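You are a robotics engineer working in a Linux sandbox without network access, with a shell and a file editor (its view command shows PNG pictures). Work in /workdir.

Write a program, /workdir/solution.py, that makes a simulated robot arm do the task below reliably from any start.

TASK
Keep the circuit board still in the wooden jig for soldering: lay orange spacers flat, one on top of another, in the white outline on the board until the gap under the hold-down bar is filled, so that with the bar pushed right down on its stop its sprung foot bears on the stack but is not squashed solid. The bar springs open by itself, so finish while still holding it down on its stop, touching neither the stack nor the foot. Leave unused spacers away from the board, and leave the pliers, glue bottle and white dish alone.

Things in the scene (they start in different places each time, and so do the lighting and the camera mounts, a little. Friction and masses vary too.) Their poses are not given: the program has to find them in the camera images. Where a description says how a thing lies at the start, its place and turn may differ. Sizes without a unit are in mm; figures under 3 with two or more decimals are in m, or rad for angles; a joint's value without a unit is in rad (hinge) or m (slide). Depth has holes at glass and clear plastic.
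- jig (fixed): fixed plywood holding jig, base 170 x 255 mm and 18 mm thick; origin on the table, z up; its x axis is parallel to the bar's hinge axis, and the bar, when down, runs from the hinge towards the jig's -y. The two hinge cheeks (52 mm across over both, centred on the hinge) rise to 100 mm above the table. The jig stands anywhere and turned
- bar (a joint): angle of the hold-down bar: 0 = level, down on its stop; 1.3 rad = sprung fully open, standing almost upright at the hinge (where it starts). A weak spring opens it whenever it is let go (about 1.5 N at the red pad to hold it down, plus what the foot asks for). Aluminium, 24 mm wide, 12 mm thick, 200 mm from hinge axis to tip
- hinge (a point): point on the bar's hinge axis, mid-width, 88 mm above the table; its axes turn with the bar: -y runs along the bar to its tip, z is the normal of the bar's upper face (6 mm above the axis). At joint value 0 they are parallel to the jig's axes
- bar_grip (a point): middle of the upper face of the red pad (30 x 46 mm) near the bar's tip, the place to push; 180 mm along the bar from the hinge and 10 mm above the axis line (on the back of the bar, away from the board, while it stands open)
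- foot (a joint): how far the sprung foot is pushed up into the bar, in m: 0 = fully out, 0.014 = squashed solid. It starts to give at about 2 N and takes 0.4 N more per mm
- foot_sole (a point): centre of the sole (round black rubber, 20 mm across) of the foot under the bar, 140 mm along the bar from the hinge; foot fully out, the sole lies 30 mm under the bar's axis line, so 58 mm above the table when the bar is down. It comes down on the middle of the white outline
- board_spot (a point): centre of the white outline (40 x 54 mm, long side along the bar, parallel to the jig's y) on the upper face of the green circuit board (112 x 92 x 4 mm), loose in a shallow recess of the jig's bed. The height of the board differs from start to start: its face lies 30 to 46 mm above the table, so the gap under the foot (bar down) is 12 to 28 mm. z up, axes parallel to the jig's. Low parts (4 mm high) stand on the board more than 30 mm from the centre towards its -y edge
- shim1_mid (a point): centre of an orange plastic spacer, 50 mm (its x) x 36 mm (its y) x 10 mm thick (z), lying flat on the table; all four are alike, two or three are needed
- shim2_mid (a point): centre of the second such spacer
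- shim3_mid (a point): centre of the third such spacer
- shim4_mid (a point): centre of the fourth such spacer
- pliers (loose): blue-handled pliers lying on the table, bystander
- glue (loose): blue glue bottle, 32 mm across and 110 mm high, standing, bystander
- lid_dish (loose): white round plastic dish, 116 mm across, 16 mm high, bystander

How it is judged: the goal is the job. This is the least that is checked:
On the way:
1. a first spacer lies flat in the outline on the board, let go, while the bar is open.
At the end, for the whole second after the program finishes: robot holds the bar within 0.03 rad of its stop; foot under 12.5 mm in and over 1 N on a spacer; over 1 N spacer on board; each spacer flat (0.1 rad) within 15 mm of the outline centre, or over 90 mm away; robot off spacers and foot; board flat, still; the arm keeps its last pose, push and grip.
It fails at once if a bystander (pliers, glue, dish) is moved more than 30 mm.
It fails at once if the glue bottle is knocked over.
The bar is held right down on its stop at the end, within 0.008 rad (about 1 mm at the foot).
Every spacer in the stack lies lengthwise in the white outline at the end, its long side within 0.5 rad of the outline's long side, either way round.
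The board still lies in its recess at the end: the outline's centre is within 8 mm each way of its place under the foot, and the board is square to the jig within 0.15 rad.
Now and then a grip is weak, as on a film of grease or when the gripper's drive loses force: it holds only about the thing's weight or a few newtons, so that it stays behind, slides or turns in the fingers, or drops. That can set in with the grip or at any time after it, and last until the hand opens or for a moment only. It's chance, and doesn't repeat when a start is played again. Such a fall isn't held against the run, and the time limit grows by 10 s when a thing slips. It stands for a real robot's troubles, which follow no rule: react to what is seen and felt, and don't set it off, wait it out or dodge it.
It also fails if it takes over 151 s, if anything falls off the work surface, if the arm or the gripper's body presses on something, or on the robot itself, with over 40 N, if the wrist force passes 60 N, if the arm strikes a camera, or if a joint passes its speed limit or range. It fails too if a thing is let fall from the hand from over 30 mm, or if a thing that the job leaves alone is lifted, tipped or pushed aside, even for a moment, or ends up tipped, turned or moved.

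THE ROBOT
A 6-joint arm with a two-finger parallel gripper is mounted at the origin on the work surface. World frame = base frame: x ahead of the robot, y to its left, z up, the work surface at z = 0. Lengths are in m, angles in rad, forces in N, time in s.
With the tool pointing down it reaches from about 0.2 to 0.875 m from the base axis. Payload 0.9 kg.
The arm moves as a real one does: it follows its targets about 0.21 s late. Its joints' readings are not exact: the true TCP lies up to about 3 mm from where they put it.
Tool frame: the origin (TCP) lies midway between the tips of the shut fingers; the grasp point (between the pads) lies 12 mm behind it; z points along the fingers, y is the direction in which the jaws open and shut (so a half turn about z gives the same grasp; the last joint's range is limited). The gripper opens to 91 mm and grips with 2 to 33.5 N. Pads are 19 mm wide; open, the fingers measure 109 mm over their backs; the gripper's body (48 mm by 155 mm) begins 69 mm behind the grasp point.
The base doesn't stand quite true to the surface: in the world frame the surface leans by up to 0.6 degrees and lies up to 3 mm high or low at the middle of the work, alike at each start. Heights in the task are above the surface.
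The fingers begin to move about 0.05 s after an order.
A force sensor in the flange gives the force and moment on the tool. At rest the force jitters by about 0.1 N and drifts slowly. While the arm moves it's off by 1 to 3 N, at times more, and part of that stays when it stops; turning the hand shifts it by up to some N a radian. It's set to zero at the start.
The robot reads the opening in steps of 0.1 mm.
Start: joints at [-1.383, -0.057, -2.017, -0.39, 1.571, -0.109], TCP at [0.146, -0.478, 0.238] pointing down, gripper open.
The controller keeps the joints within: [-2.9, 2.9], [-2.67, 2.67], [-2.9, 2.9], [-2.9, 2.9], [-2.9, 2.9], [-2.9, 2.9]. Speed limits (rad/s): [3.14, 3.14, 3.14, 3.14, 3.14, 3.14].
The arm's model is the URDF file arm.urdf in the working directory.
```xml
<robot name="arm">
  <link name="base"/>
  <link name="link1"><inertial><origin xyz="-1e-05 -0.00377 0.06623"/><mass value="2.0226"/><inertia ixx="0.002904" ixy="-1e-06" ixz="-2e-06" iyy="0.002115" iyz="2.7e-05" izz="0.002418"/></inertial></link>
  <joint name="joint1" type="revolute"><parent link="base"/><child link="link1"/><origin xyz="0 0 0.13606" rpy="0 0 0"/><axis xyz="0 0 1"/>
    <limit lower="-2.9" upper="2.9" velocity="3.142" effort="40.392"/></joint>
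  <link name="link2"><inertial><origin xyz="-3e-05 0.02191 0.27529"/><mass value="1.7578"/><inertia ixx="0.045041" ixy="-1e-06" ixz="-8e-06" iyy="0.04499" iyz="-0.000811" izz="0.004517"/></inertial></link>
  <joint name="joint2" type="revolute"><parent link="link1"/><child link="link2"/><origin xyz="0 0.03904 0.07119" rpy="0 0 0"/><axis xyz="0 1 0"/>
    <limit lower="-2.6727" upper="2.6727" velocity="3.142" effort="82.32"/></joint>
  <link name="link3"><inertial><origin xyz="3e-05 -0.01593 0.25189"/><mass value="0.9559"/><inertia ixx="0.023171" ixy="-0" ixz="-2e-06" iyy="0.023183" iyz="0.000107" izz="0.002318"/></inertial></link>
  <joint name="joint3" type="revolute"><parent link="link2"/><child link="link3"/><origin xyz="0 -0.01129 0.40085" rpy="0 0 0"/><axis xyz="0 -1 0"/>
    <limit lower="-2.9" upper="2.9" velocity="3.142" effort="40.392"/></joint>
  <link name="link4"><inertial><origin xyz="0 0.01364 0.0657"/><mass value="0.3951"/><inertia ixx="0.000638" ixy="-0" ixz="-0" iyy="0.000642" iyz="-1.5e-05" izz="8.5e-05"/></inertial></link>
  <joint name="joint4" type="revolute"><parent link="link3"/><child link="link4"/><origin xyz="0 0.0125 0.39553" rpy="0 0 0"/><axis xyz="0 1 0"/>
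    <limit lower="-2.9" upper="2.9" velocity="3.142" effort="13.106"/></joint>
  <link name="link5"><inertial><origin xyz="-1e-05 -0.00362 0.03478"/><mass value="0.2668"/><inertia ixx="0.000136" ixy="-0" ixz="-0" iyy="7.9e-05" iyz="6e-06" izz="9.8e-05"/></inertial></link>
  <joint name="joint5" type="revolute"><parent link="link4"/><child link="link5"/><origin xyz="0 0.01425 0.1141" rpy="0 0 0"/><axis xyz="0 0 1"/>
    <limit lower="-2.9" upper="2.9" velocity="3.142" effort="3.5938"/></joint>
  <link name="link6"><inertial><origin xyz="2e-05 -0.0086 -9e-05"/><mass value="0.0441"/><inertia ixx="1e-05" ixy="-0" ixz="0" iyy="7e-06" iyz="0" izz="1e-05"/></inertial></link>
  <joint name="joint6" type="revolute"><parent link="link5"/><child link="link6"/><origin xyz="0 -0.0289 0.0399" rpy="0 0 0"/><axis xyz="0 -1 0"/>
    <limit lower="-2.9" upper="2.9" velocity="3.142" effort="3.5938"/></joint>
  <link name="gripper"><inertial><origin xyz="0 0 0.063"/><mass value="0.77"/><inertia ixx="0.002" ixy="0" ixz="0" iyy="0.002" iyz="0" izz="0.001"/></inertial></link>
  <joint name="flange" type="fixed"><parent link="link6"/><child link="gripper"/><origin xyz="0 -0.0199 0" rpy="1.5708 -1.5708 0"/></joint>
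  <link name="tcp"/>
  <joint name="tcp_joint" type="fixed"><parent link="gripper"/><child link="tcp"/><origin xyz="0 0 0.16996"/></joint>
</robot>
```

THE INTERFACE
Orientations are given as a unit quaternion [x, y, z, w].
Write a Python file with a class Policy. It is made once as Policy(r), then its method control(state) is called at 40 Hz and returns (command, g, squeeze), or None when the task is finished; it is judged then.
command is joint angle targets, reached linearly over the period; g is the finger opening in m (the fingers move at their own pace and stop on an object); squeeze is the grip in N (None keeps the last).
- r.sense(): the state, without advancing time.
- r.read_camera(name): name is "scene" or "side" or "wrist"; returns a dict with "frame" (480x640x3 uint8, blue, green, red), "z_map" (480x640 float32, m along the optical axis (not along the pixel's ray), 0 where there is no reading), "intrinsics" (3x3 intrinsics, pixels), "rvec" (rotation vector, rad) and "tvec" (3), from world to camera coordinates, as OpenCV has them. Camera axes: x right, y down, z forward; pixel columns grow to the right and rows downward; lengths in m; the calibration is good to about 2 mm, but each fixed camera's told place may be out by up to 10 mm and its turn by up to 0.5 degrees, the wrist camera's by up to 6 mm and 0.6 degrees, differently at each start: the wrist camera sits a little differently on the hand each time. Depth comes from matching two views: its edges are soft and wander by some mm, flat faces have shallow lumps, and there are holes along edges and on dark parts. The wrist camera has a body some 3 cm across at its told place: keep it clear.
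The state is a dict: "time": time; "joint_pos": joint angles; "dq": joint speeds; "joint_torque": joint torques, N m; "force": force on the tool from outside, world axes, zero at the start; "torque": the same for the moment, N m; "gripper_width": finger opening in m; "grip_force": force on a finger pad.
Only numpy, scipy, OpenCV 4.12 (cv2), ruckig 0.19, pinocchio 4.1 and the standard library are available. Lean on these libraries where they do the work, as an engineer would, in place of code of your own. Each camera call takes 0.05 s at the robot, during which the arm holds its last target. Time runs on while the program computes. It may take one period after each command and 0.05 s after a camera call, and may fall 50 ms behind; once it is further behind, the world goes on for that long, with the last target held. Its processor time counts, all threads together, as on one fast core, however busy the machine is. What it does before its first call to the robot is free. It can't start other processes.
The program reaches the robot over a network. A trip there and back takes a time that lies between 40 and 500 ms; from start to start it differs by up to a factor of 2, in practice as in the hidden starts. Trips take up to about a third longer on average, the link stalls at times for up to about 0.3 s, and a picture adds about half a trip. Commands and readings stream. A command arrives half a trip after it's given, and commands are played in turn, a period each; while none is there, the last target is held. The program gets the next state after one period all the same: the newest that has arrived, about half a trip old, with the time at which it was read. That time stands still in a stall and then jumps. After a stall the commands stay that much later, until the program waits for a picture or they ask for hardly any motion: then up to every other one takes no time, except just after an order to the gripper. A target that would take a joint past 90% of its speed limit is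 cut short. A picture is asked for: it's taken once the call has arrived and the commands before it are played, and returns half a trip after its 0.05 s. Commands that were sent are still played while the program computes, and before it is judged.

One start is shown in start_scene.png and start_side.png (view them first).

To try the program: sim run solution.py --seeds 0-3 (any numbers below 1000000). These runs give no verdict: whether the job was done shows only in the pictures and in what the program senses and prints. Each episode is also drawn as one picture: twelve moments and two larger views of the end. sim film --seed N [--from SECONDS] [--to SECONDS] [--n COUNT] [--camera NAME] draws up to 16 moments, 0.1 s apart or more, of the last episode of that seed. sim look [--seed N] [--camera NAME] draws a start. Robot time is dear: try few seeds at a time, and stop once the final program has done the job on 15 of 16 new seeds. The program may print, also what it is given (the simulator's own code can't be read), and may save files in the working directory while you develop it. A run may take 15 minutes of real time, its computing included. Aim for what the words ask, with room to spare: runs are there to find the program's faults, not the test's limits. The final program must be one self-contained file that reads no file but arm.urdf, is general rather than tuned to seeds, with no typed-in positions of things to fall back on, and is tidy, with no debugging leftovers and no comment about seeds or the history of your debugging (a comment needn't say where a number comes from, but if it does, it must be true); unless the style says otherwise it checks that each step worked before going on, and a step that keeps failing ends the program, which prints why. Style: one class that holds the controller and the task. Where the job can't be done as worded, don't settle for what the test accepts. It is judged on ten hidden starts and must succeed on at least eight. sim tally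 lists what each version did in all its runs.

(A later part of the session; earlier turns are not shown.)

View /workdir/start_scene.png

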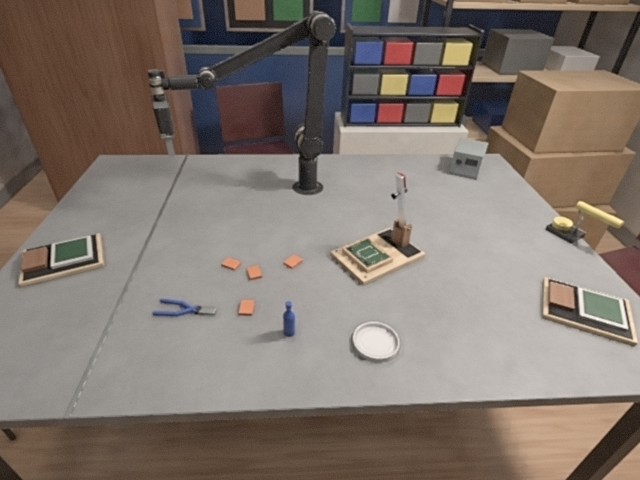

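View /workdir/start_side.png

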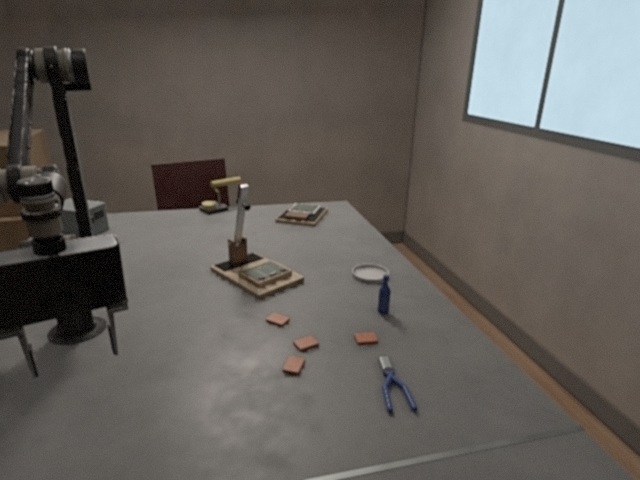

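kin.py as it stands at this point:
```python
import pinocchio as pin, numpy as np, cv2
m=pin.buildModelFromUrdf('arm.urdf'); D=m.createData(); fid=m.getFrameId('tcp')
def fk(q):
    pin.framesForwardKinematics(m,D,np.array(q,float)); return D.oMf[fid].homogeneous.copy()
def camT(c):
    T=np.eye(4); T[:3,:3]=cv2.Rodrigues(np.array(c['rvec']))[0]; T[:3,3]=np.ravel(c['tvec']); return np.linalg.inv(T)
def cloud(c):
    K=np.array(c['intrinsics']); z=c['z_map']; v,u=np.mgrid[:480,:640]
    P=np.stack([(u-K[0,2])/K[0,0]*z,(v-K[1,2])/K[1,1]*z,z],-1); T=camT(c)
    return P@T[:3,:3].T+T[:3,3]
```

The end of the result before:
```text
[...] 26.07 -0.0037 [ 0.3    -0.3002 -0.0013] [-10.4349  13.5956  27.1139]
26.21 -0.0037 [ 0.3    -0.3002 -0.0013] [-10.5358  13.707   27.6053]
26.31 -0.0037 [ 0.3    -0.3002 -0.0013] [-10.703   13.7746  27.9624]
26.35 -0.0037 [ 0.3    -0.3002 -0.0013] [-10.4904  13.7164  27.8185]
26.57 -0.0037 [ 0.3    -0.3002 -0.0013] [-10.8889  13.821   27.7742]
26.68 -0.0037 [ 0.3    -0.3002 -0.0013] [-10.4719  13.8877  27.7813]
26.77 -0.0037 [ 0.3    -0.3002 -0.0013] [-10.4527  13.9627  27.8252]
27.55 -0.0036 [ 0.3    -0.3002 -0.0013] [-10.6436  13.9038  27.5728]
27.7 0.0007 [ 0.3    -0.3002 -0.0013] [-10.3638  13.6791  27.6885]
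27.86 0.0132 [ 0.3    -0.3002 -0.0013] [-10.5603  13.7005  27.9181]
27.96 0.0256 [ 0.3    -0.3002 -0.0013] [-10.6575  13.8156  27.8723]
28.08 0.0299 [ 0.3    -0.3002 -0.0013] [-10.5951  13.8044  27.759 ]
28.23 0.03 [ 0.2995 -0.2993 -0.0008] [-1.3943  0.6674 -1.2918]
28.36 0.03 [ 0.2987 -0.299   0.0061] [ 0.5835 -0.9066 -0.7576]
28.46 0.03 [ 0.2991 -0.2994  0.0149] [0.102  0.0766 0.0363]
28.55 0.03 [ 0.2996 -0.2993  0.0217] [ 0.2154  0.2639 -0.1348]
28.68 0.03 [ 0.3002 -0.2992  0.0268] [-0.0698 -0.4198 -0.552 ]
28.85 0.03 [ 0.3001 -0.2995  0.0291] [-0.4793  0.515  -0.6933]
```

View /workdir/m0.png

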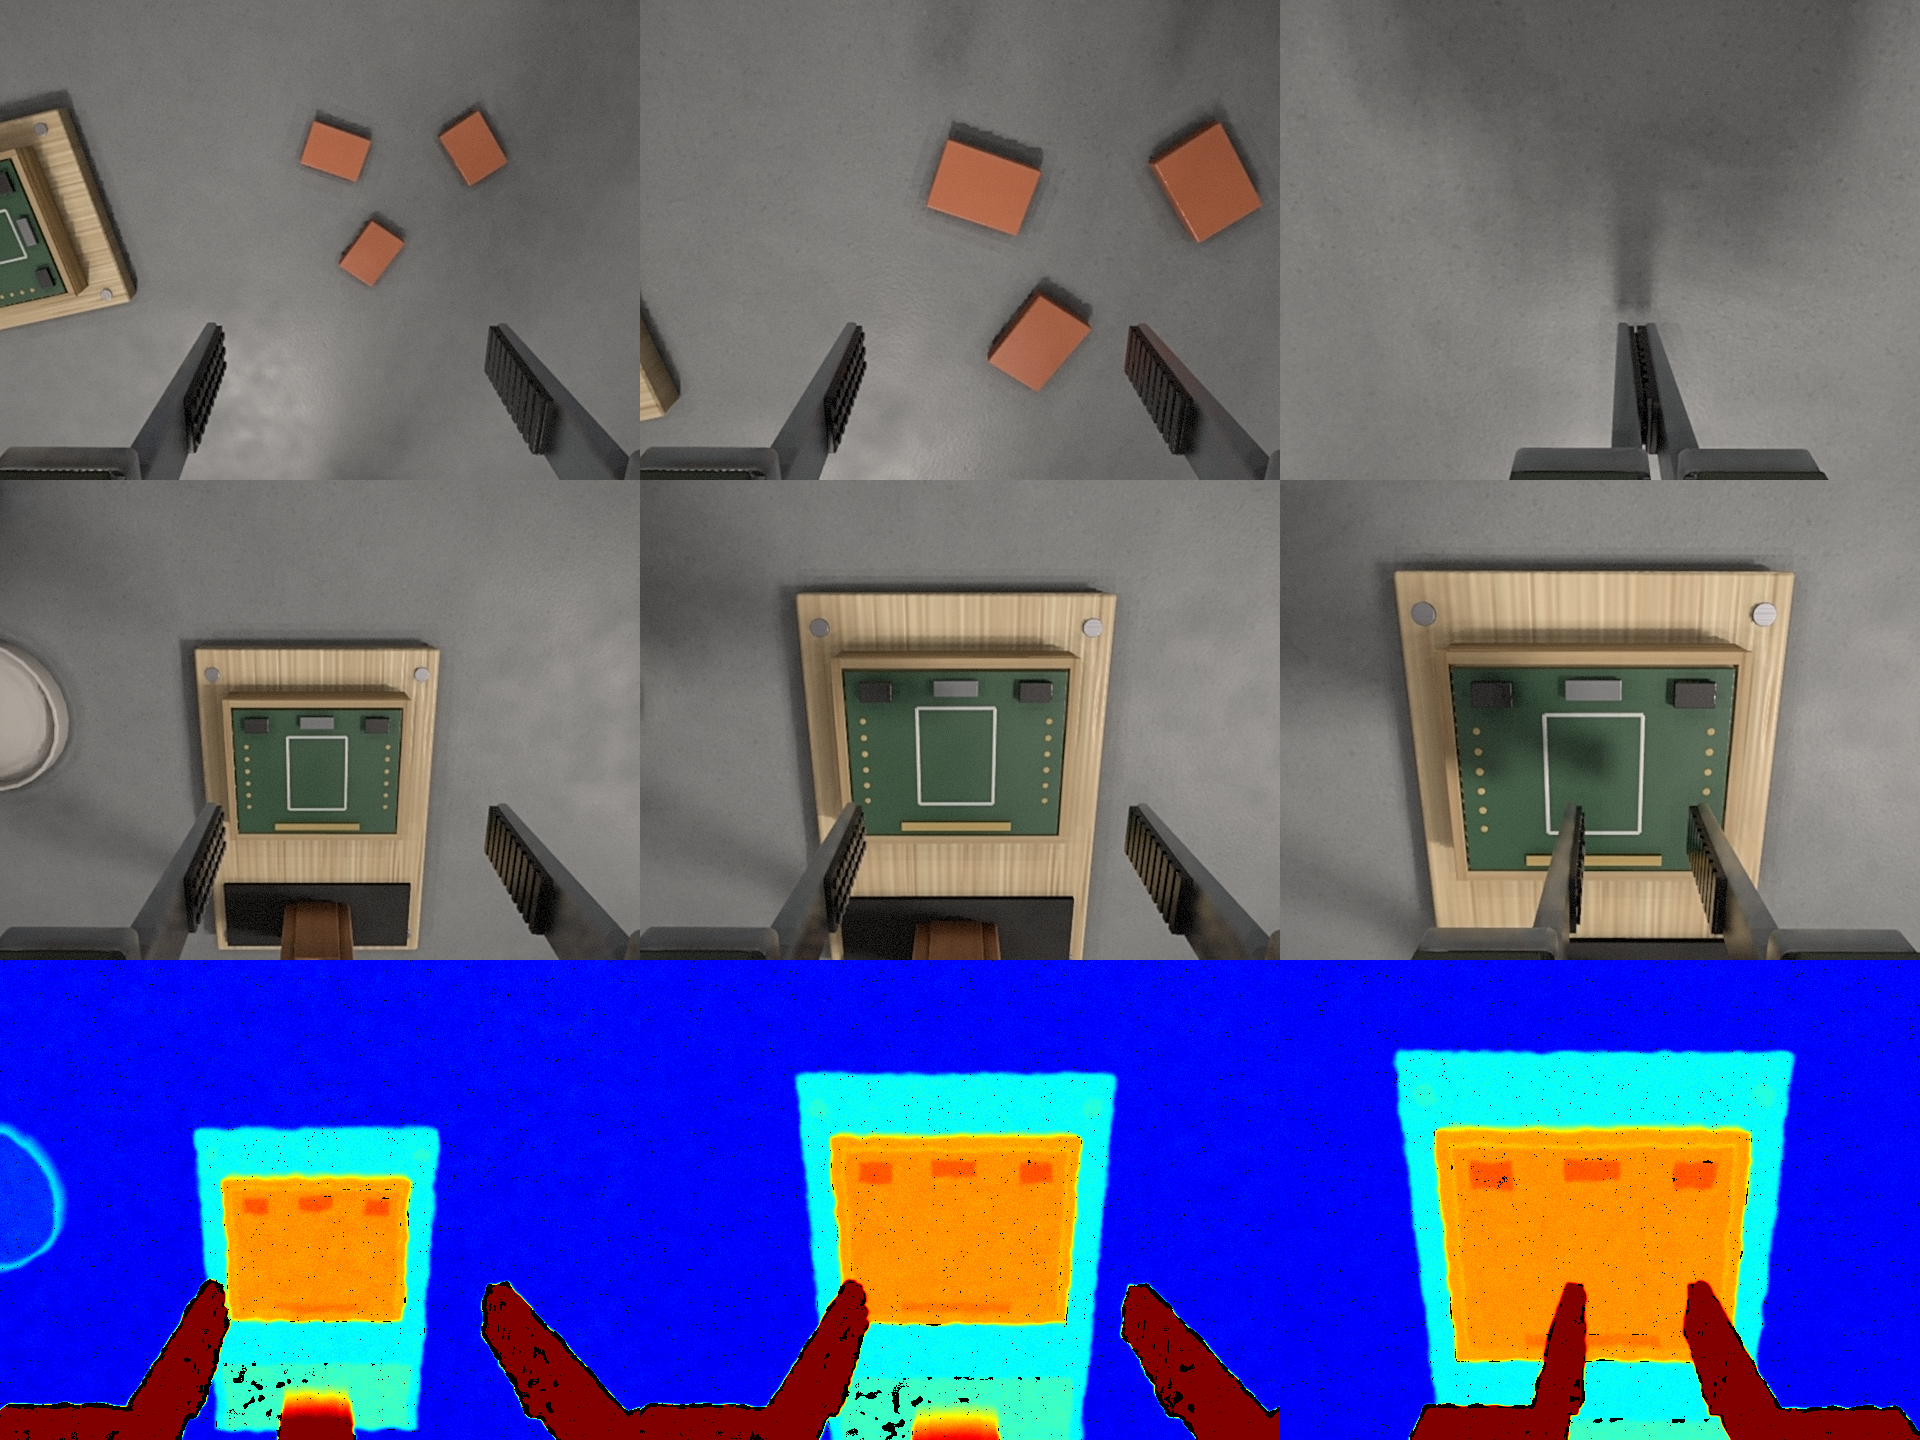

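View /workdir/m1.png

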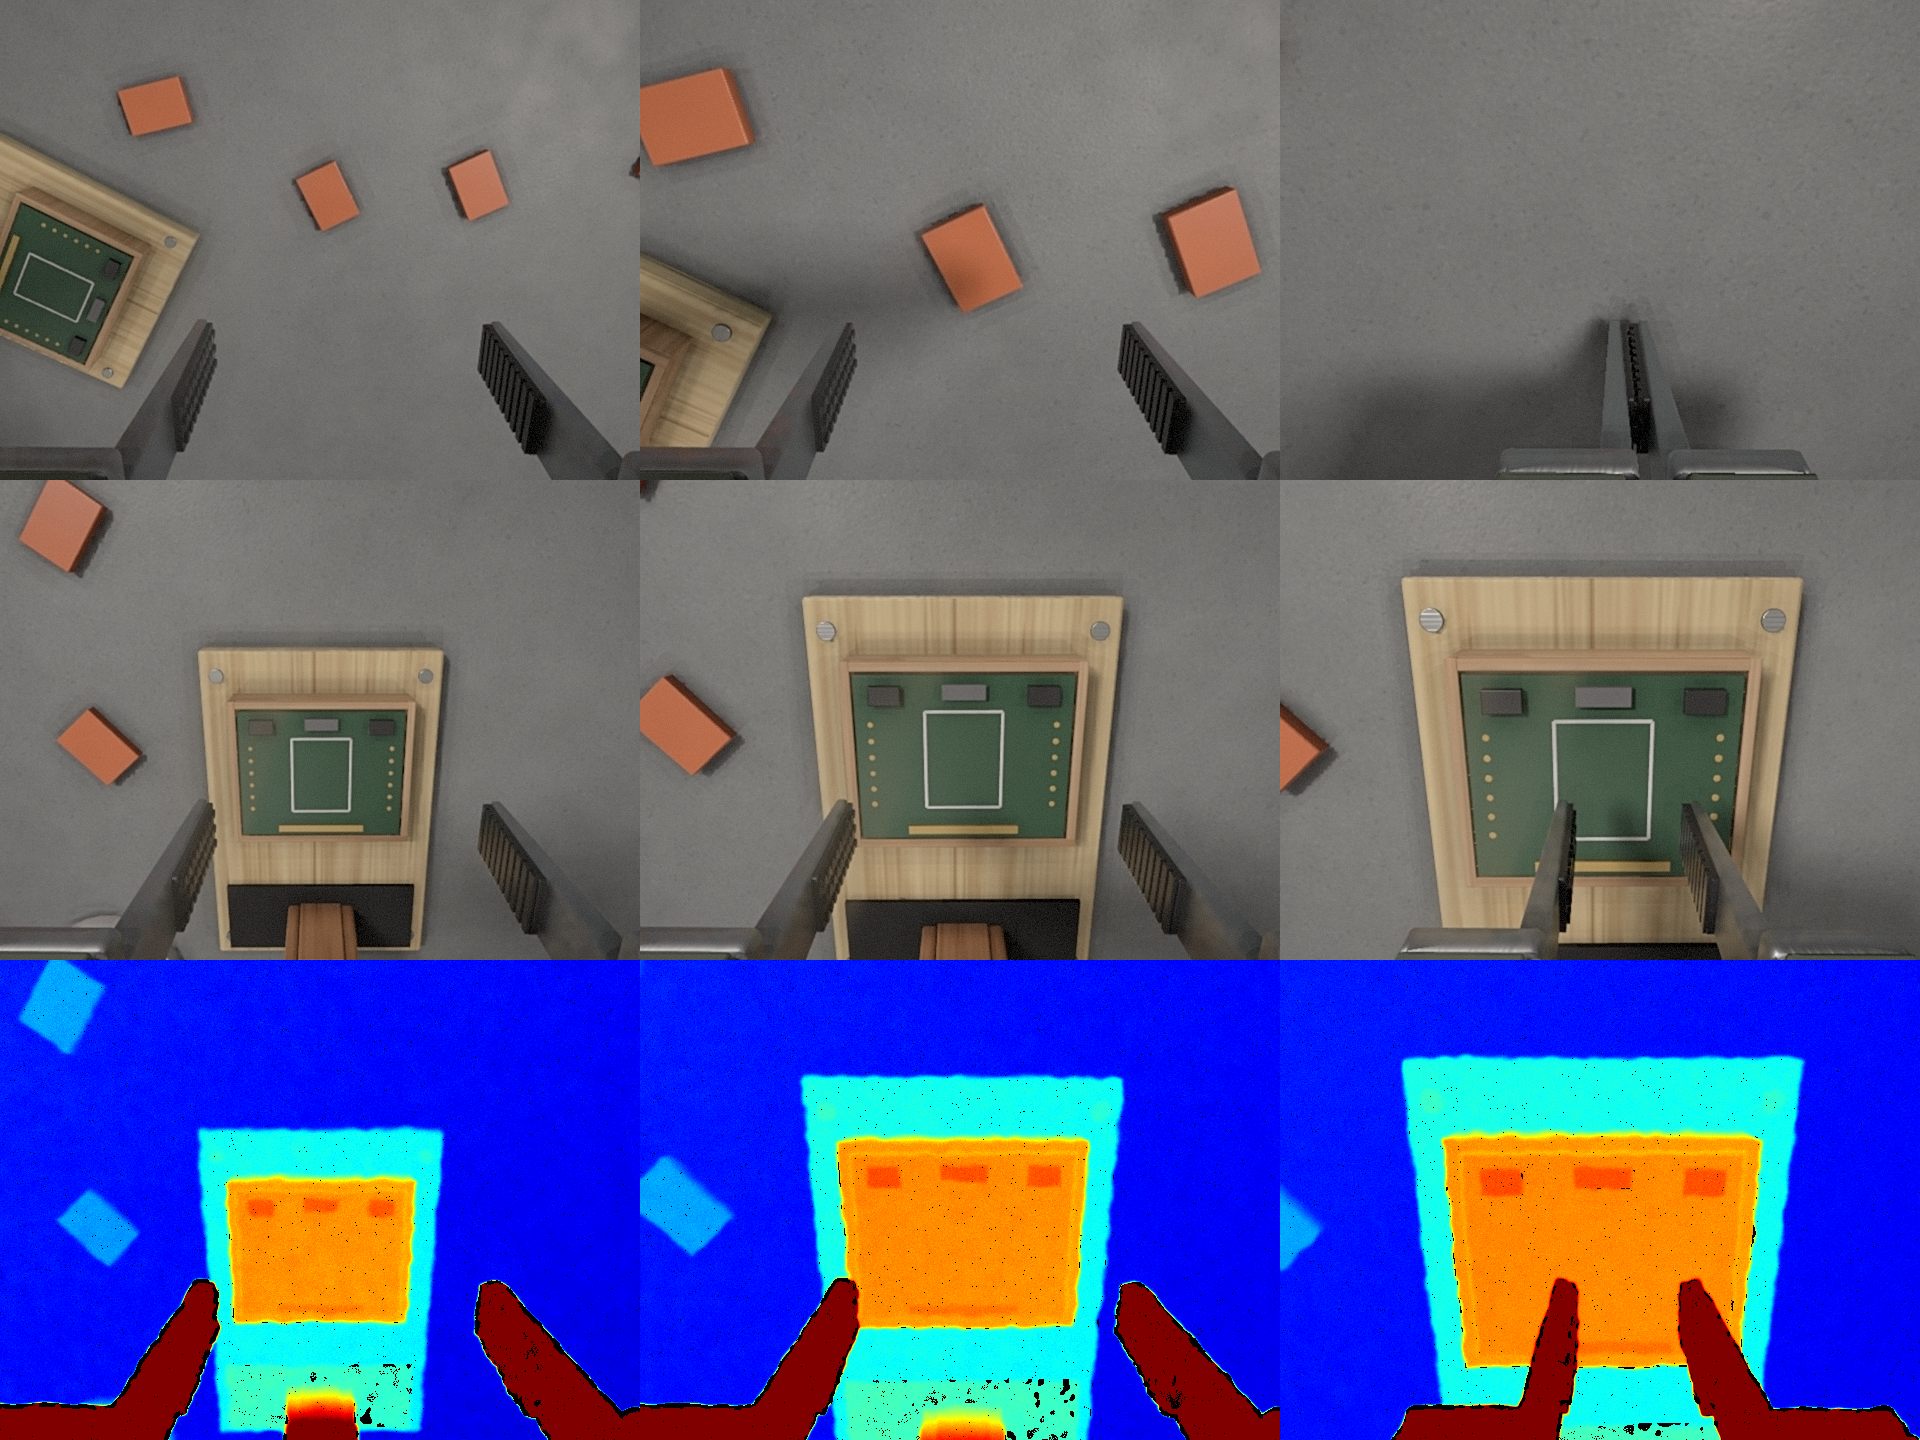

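```bash
cd /workdir; cat > v2.py <<'E'
from kin import *
import pickle,glob
np.set_printoptions(precision=2,suppress=True,linewidth=160)
d=pickle.load(open(glob.glob('data/start*')[0],'rb'))
rows=[]
for k,f in enumerate(sorted(glob.glob('data/ex_*'))):
    pics,log=pickle.load(open(f,'rb'))
    c=pics['jig3'];X=np.linalg.inv(fk(c['st']['joint_pos']))@camT(c); print(c['intrinsics'].ravel())
    for n in ('w0','spacers','spacers2','jig1','jig2','jig3','shut'):
        c=pics[n]; P=cloud(c); T=X@np.linalg.inv(camT(c)); P=(P@T[:3,:3].T+T[:3,3])*1000
        m=(c['z_map']>0)&(P[...,2]<10); Q=P[m]; w=c['st']['gripper_width']*500
        out=[]
        for s in(-1,1):
            F=Q[(Q[:,1]*s>0)&(Q[:,2]>-45)]
            out+= [np.sort(F[:,2])[-30], np.median(F[F[:,2]>-8][:,1]),np.median(F[(F[:,2]>-20)&(F[:,1]*s>w+3)][:,0]),len(F)]
        print(n,w,np.array(out))
        if n in('spacers',):
            im=np.full((600,1900,3),255,'u1'); col=np.clip(c['frame'][m]*1.5,0,200)
            for (a,b,o,sel) in((1,2,500,Q[:,0]<99),(0,2,1200,Q[:,1]<0),(0,2,1600,Q[:,1]>0)):
                u=(Q[sel,a]*6+o).astype(int).clip(0,1899); v=(Q[sel,b]*6+540).astype(int).clip(0,599); im[v,u]=col[sel]
                cv2.line(im,(o,0),(o,599),(0,0,255)); cv2.line(im,(o+57,0),(o+57,599),(0,200,0))
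            for s in(-1,1): cv2.line(im,(int(500+s*w*6),0),(int(500+s*w*6),599),(255,0,0))
            cv2.line(im,(0,540),(1899,540),(0,0,255)); rows.append(im)
    c=pics['touch']; P=cloud(c); T=X@np.linalg.inv(camT(c)); P=(P@T[:3,:3].T+T[:3,3])*1000
    m=(c['z_map']>0)&(abs(P[...,2])<6)&(np.hypot(P[...,0],P[...,1])>20)&(np.hypot(P[...,0],P[...,1])<60)
    print('table in told tool frame at touch',np.linalg.lstsq(np.c_[P[m][:,:2],np.ones(m.sum())],P[m][:,2])[0])
    rows.append(cv2.resize(pics['spacers']['frame'][310:400,165:545],(1900,450),interpolation=cv2.INTER_CUBIC))
cv2.imwrite('m.png',np.vstack(rows))
E
python3 v2.py
```

View /workdir/m.png

```text
[483.28   0.   318.87   0.   483.28 245.01   0.     0.     1.  ]
w0 45.625 [   6.31  -48.43    5.09 3932.      7.39   46.8     2.09 5655.  ]
spacers 45.479 [   5.72  -48.03    4.88 3986.      7.76   46.57    3.83 5608.  ]
spacers2 45.479 [   6.93  -48.05    4.8  4339.      6.21   46.54    3.97 5858.  ]
jig1 45.479 [   5.76  -47.96    4.54 4104.      6.58   46.8     4.46 5459.  ]
jig2 45.479 [   7.29  -47.82    4.55 4266.      6.94   46.41    3.89 5570.  ]
jig3 18.031 [   6.89  -20.79    5.13 2908.      8.51   20.33    5.01 4485.  ]
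shut 0.219 [   9.11   -6.01    0.52 2755.      9.42    8.36   -1.32 3344.  ]
table in told tool frame at touch [0.   0.   1.33]
[483.28   0.   318.87   0.   483.28 245.01   0.     0.     1.  ]
w0 45.625 [   6.41  -50.5     5.69 4340.      5.79   44.9    -7.64 5482.  ]
spacers 45.479 [   6.16  -50.47    4.25 4279.      5.39   44.28   -5.11 5433.  ]
spacers2 45.479 [   7.04  -50.77    3.2  4365.      6.88   44.58   -3.35 5761.  ]
jig1 45.479 [   4.81  -50.39    4.75 4290.      6.3    44.5    -1.88 5751.  ]
jig2 45.479 [   6.55  -50.34    4.63 4462.      6.55   44.69   -1.2  5716.  ]
jig3 18.031 [   7.03  -23.26    6.36 2977.      7.33   18.32   -2.34 4521.  ]
shut 0.219 [   9.25   -8.61    5.7  3905.      9.35    9.82  -22.51 2010.  ]
table in told tool frame at touch [-0.    0.01  0.26]
```

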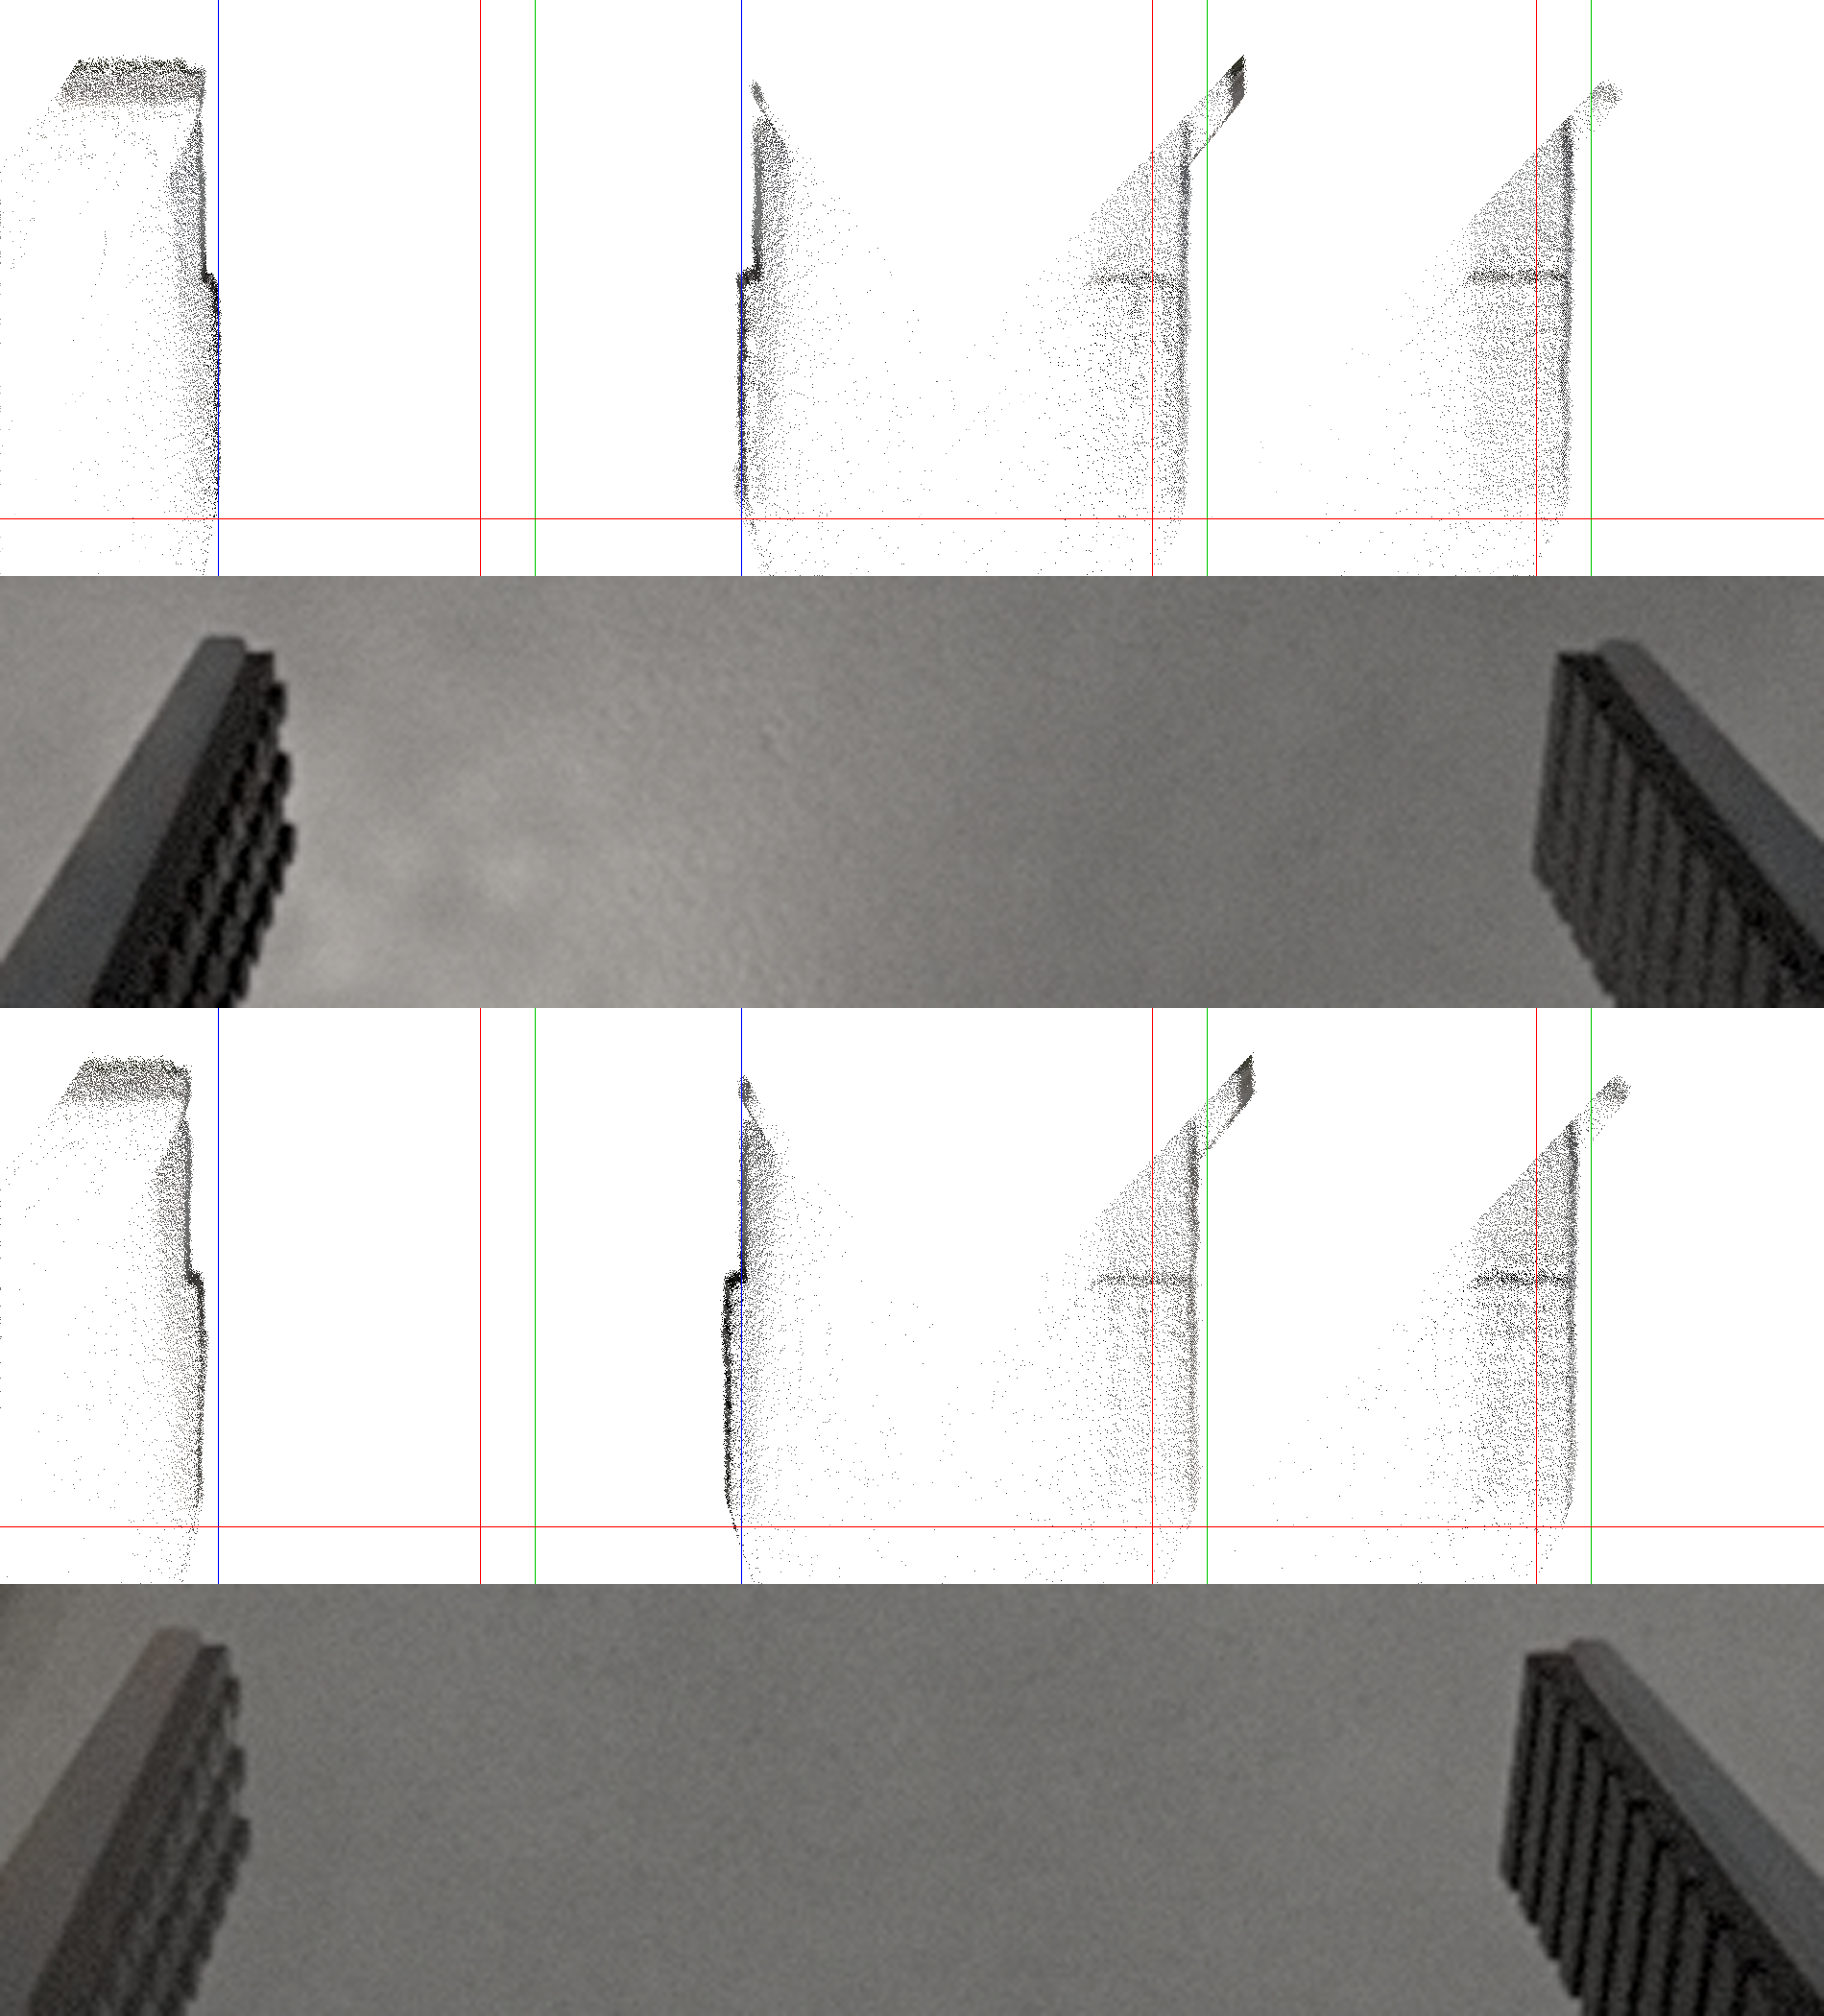

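```bash
cd /workdir; cat > v3.py <<'E'
from kin import *
import pickle,glob
np.set_printoptions(precision=2,suppress=True,linewidth=160)
def feats(f):
    b,g,r=cv2.split(cv2.GaussianBlur(f,(3,3),0).astype('f4'))
    return (r-g)/(r+g+1),(g-b)/np.maximum(r-b,1)
rows=[]
for k,f in enumerate(sorted(glob.glob('data/ex_*'))):
    pics,log=pickle.load(open(f,'rb'))
    for n in ('spacers','spacers2','jig1','jig2','jig3'):
        c=pics[n];P=cloud(c); ok=c['z_map']>0
        m=(abs(P[...,2])<.008)&ok
        for th in (.004,.002,.002):
            pl=np.linalg.lstsq(np.c_[P[m][:,:2],np.ones(m.sum())],P[m][:,2])[0]; r=P[...,2]-P[...,:2]@pl[:2]-pl[2]; m=abs(r)<th
        h=r*1000; a,hu=feats(c['frame'])
        o=(a>.18)&(abs(h-10)<2); w=abs(h-18)<2; gr=(a<-.1)&ok; rim=(abs(h-43)<4)&(a>.05)
        pc=lambda x:np.percentile(x,[2,50,98]) if len(x) else None
        print(n,[np.median(h[x]).round(2) if x.any() else None for x in (o,w,gr)],'sp',pc(a[o]),pc(hu[o]),'base',pc(a[w]),pc(hu[w]),'rim',pc(a[rim]),pc(hu[rim]))
    c=pics['jig2']; P=cloud(c); a,_=feats(c['frame'])
    c=pics['jig1']; P=cloud(c); a,_=feats(c['frame']); gr=cv2.morphologyEx(((a<-.1)&(abs(P[...,2]-.04)<.01)).astype('u1'),cv2.MORPH_OPEN,np.ones((3,3)))>0
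    (cx,cy),sz,an=cv2.minAreaRect(P[gr][:,:2].astype('f4')); X=camT(c); d=-X[:2,1]; d/=np.linalg.norm(d)
    an=np.radians(an); d=max([np.array([np.cos(an+i*np.pi/2),np.sin(an+i*np.pi/2)]) for i in range(4)],key=lambda v:v@d)
    print('board',cx,cy,sz,np.arctan2(d[1],d[0])); s=(P[...,:2]-[cx,cy])@d*1000; t=(P[...,:2]-[cx,cy])@[-d[1],d[0]]*1000
    for nm,(u,v) in (('along',(s,t)),('along side',(s,t-45)),('across',(t,s))):
        print(nm,[(x,int(np.median(P[...,2][m])*1000+1.5)) for x in range(-180,100,4) if (m:=(abs(u-x)<1)&(abs(v)<8)&(c['z_map']>0)).sum()>3])
fs=[l.split()[1] for l in open('looks.txt')]
ims=[]
for f in fs:
    im=cv2.imread(f)[140:390,150:490].copy(); a,hu=feats(im); im[(a>.08)&(hu<.40)]=(255,0,255); im[(a>.16)&(hu<.36)]=(0,255,0); ims.append(im)
cv2.imwrite('m.png',np.vstack([np.hstack(ims[i:i+6]) for i in range(0,36,6)]))
E
python3 v3.py
```

View /workdir/m.png

```text
spacers [np.float64(9.9), np.float64(18.02), np.float64(42.78)] sp [0.21 0.26 0.27] [0.28 0.29 0.3 ] base [0.04 0.07 0.13] [0.53 0.59 0.62] rim [0.05 0.08 0.12] [0.55 0.58 0.74]
spacers2 [np.float64(9.9), np.float64(17.71), None] sp [0.21 0.26 0.28] [0.27 0.29 0.3 ] base [0.01 0.06 0.09] [0.42 0.59 0.63] rim [0.06 0.06 0.06] [0.23 0.23 0.23]
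jig1 [None, np.float64(17.97), np.float64(42.59)] sp None None base [0.05 0.07 0.1 ] [0.55 0.59 0.62] rim [0.05 0.08 0.22] [0.4  0.58 0.77]
jig2 [None, np.float64(17.98), np.float64(42.64)] sp None None base [0.05 0.07 0.1 ] [0.55 0.59 0.62] rim [0.05 0.08 0.22] [0.4  0.57 0.75]
jig3 [None, np.float64(17.99), np.float64(42.66)] sp None None base [0.05 0.07 0.09] [0.55 0.59 0.62] rim [0.06 0.08 0.11] [0.54 0.57 0.73]
board 0.5560018420219421 0.13188809156417847 (0.09022972732782364, 0.1095496192574501) -1.6585180567829625
along [(-124, 28), (-120, 62), (-116, 22), (-112, 21), (-108, 21), (-104, 19), (-100, 17), (-96, 17), (-92, 17), (-88, 18), (-84, 18), (-80, 18), (-76, 18), (-72, 18), (-68, 19), (-64, 24), (-60, 30), (-56, 35), (-52, 40), (-48, 42), (-44, 43), (-40, 44), (-36, 43), (-32, 42), (-28, 43), (-24, 43), (-20, 43), (-16, 43), (-12, 42), (-8, 43), (-4, 42), (0, 42), (4, 42), (8, 43), (12, 43), (16, 42), (20, 42), (24, 43), (28, 43), (32, 44), (36, 47), (40, 46), (44, 43), (48, 41), (52, 36), (56, 18), (60, 18), (64, 18), (68, 18), (72, 18), (76, 18), (80, 17), (84, 2), (88, 0), (92, 0), (96, 0)]
along side [(-180, 10), (-176, 13), (-172, 17), (-168, 19), (-164, 21), (-160, 22), (-156, 21), (-152, 21), (-148, 21), (-144, 21), (-140, 22), (-136, 21), (-132, 21), (-128, 21), (-124, 21), (-120, 21), (-116, 22), (-112, 22), (-108, 21), (-104, 18), (-100, 18), (-96, 18), (-92, 18), (-88, 18), (-84, 18), (-80, 18), (-76, 17), (-72, 18), (-68, 20), (-64, 25), (-60, 30), (-56, 35), (-52, 39), (-48, 41), (-44, 42), (-40, 42), (-36, 42), (-32, 42), (-28, 42), (-24, 42), (-20, 42), (-16, 41), (-12, 42), (-8, 42), (-4, 42), (0, 42), (4, 42), (8, 42), (12, 42), (16, 43), (20, 42), (24, 42), (28, 43), (32, 46), (36, 46), (40, 45), (44, 42), (48, 41), (52, 32), (56, 250), (60, 19), (64, 270), (68, 19), (72, 18), (76, 18), (80, 18), (84, 0), (88, 0), (92, 0), (96, 0)]
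across [(-180, 0), (-176, 0), (-172, 0), (-168, 0), (-164, 0), (-160, 0), (-156, 0), (-152, 0), (-148, 0), (-144, 0), (-140, 0), (-136, 0), (-132, 0), (-128, 0), (-124, 0), (-120, 0), (-116, 0), (-112, 0), (-108, 0), (-104, 0), (-100, 0), (-96, 0), (-92, 0), (-88, 7), (-84, 16), (-80, 17), (-76, 18), (-72, 18), (-68, 21), (-64, 31), (-60, 41), (-56, 41), (-52, 43), (-48, 43), (-44, 42), (-40, 42), (-36, 42), (-32, 42), (-28, 42), (-24, 42), (-20, 43), (-16, 43), (-12, 42), (-8, 42), (-4, 43), (0, 42), (4, 42), (8, 42), (12, 42), (16, 42), (20, 42), (24, 42), (28, 42), (32, 42), (36, 42), (40, 42), (44, 42), (48, 42), (52, 42), (56, 41), (60, 40), (64, 30), (68, 19), (72, 18), (76, 18), (80, 18), (84, 14), (88, 4), (92, 0), (96, 0)]
spacers [np.float64(9.92), np.float64(17.94), np.float64(42.45)] sp [0.2  0.26 0.27] [0.27 0.29 0.3 ] base [0.05 0.07 0.1 ] [0.55 0.6  0.63] rim [0.05 0.09 0.12] [0.47 0.51 0.75]
spacers2 [np.float64(9.96), np.float64(18.0), np.float64(42.48)] sp [0.21 0.27 0.28] [0.28 0.3  0.31] base [0.04 0.08 0.12] [0.52 0.6  0.63] rim [0.08 0.11 0.14] [0.47 0.48 0.67]
jig1 [np.float64(9.83), np.float64(18.06), np.float64(42.53)] sp [0.19 0.23 0.27] [0.26 0.28 0.31] base [0.05 0.07 0.09] [0.56 0.61 0.63] rim [0.05 0.09 0.19] [0.41 0.51 0.74]
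jig2 [np.float64(9.99), np.float64(18.06), np.float64(42.52)] sp [0.22 0.26 0.27] [0.29 0.3  0.31] base [0.05 0.07 0.09] [0.57 0.61 0.63] rim [0.06 0.09 0.19] [0.41 0.5  0.73]
jig3 [np.float64(10.0), np.float64(18.04), np.float64(42.52)] sp [0.23 0.26 0.28] [0.29 0.3  0.31] base [0.05 0.07 0.09] [0.56 0.61 0.63] rim [0.06 0.09 0.12] [0.47 0.5  0.71]
board 0.4898408353328705 0.09854345768690109 (0.08972509205341339, 0.08030453324317932) -2.372437509154902
along [(-124, 53), (-120, 22), (-116, 21), (-112, 21), (-108, 21), (-104, 18), (-100, 17), (-96, 17), (-92, 17), (-88, 17), (-84, 17), (-80, 17), (-76, 18), (-72, 18), (-68, 19), (-60, 29), (-56, 35), (-52, 39), (-48, 41), (-44, 43), (-40, 44), (-36, 42), (-32, 42), (-28, 42), (-24, 42), (-20, 42), (-16, 42), (-12, 42), (-8, 42), (-4, 42), (0, 42), (4, 42), (8, 42), (12, 42), (16, 42), (20, 42), (24, 42), (28, 42), (32, 43), (36, 43), (40, 43), (44, 42), (48, 42), (52, 28), (56, 18), (60, 18), (64, 18), (68, 18), (72, 18), (76, 18), (80, 18), (84, 1), (88, 0), (92, 0), (96, 0)]
along side [(-176, 13), (-172, 16), (-168, 19), (-164, 22), (-160, 22), (-156, 22), (-152, 21), (-148, 21), (-144, 21), (-140, 22), (-136, 22), (-132, 23), (-128, 29), (-124, 34), (-120, 21), (-116, 21), (-112, 22), (-108, 21), (-104, 18), (-100, 18), (-96, 18), (-92, 18), (-88, 18), (-84, 18), (-80, 18), (-76, 18), (-72, 18), (-68, 20), (-64, 24), (-60, 31), (-56, 36), (-52, 40), (-48, 41), (-44, 42), (-40, 43), (-36, 42), (-32, 42), (-28, 42), (-24, 42), (-20, 42), (-16, 42), (-12, 43), (-8, 42), (-4, 43), (0, 42), (4, 42), (8, 42), (12, 43), (16, 43), (20, 42), (24, 42), (28, 43), (32, 43), (36, 43), (40, 43), (44, 208), (48, 222), (52, 216), (56, 228), (60, 227), (64, 18), (68, 18), (72, 18), (76, 18), (80, 18), (84, 1), (88, 0), (92, 0), (96, 1)]
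across [(-180, 0), (-176, 0), (-172, 0), (-168, 0), (-164, 0), (-160, 0), (-156, 0), (-152, 0), (-148, 0), (-144, 0), (-140, 0), (-136, 0), (-132, 0), (-128, 0), (-124, 0), (-120, 0), (-116, 0), (-112, 0), (-108, 0), (-104, 0), (-100, 0), (-96, 0), (-92, 0), (-88, 0), (-84, 0), (-80, 0), (-76, 0), (-72, 7), (-68, 16), (-64, 17), (-60, 17), (-56, 18), (-52, 24), (-48, 37), (-44, 41), (-40, 41), (-36, 42), (-32, 42), (-28, 42), (-24, 42), (-20, 42), (-16, 42), (-12, 42), (-8, 42), (-4, 42), (0, 43), (4, 42), (8, 42), (12, 42), (16, 42), (20, 42), (24, 43), (28, 42), (32, 42), (36, 43), (40, 42), (44, 42), (48, 42), (52, 43), (56, 43), (60, 43), (64, 42), (68, 42), (72, 41), (76, 41), (80, 29), (84, 20), (88, 18), (92, 18), (96, 18)]
```

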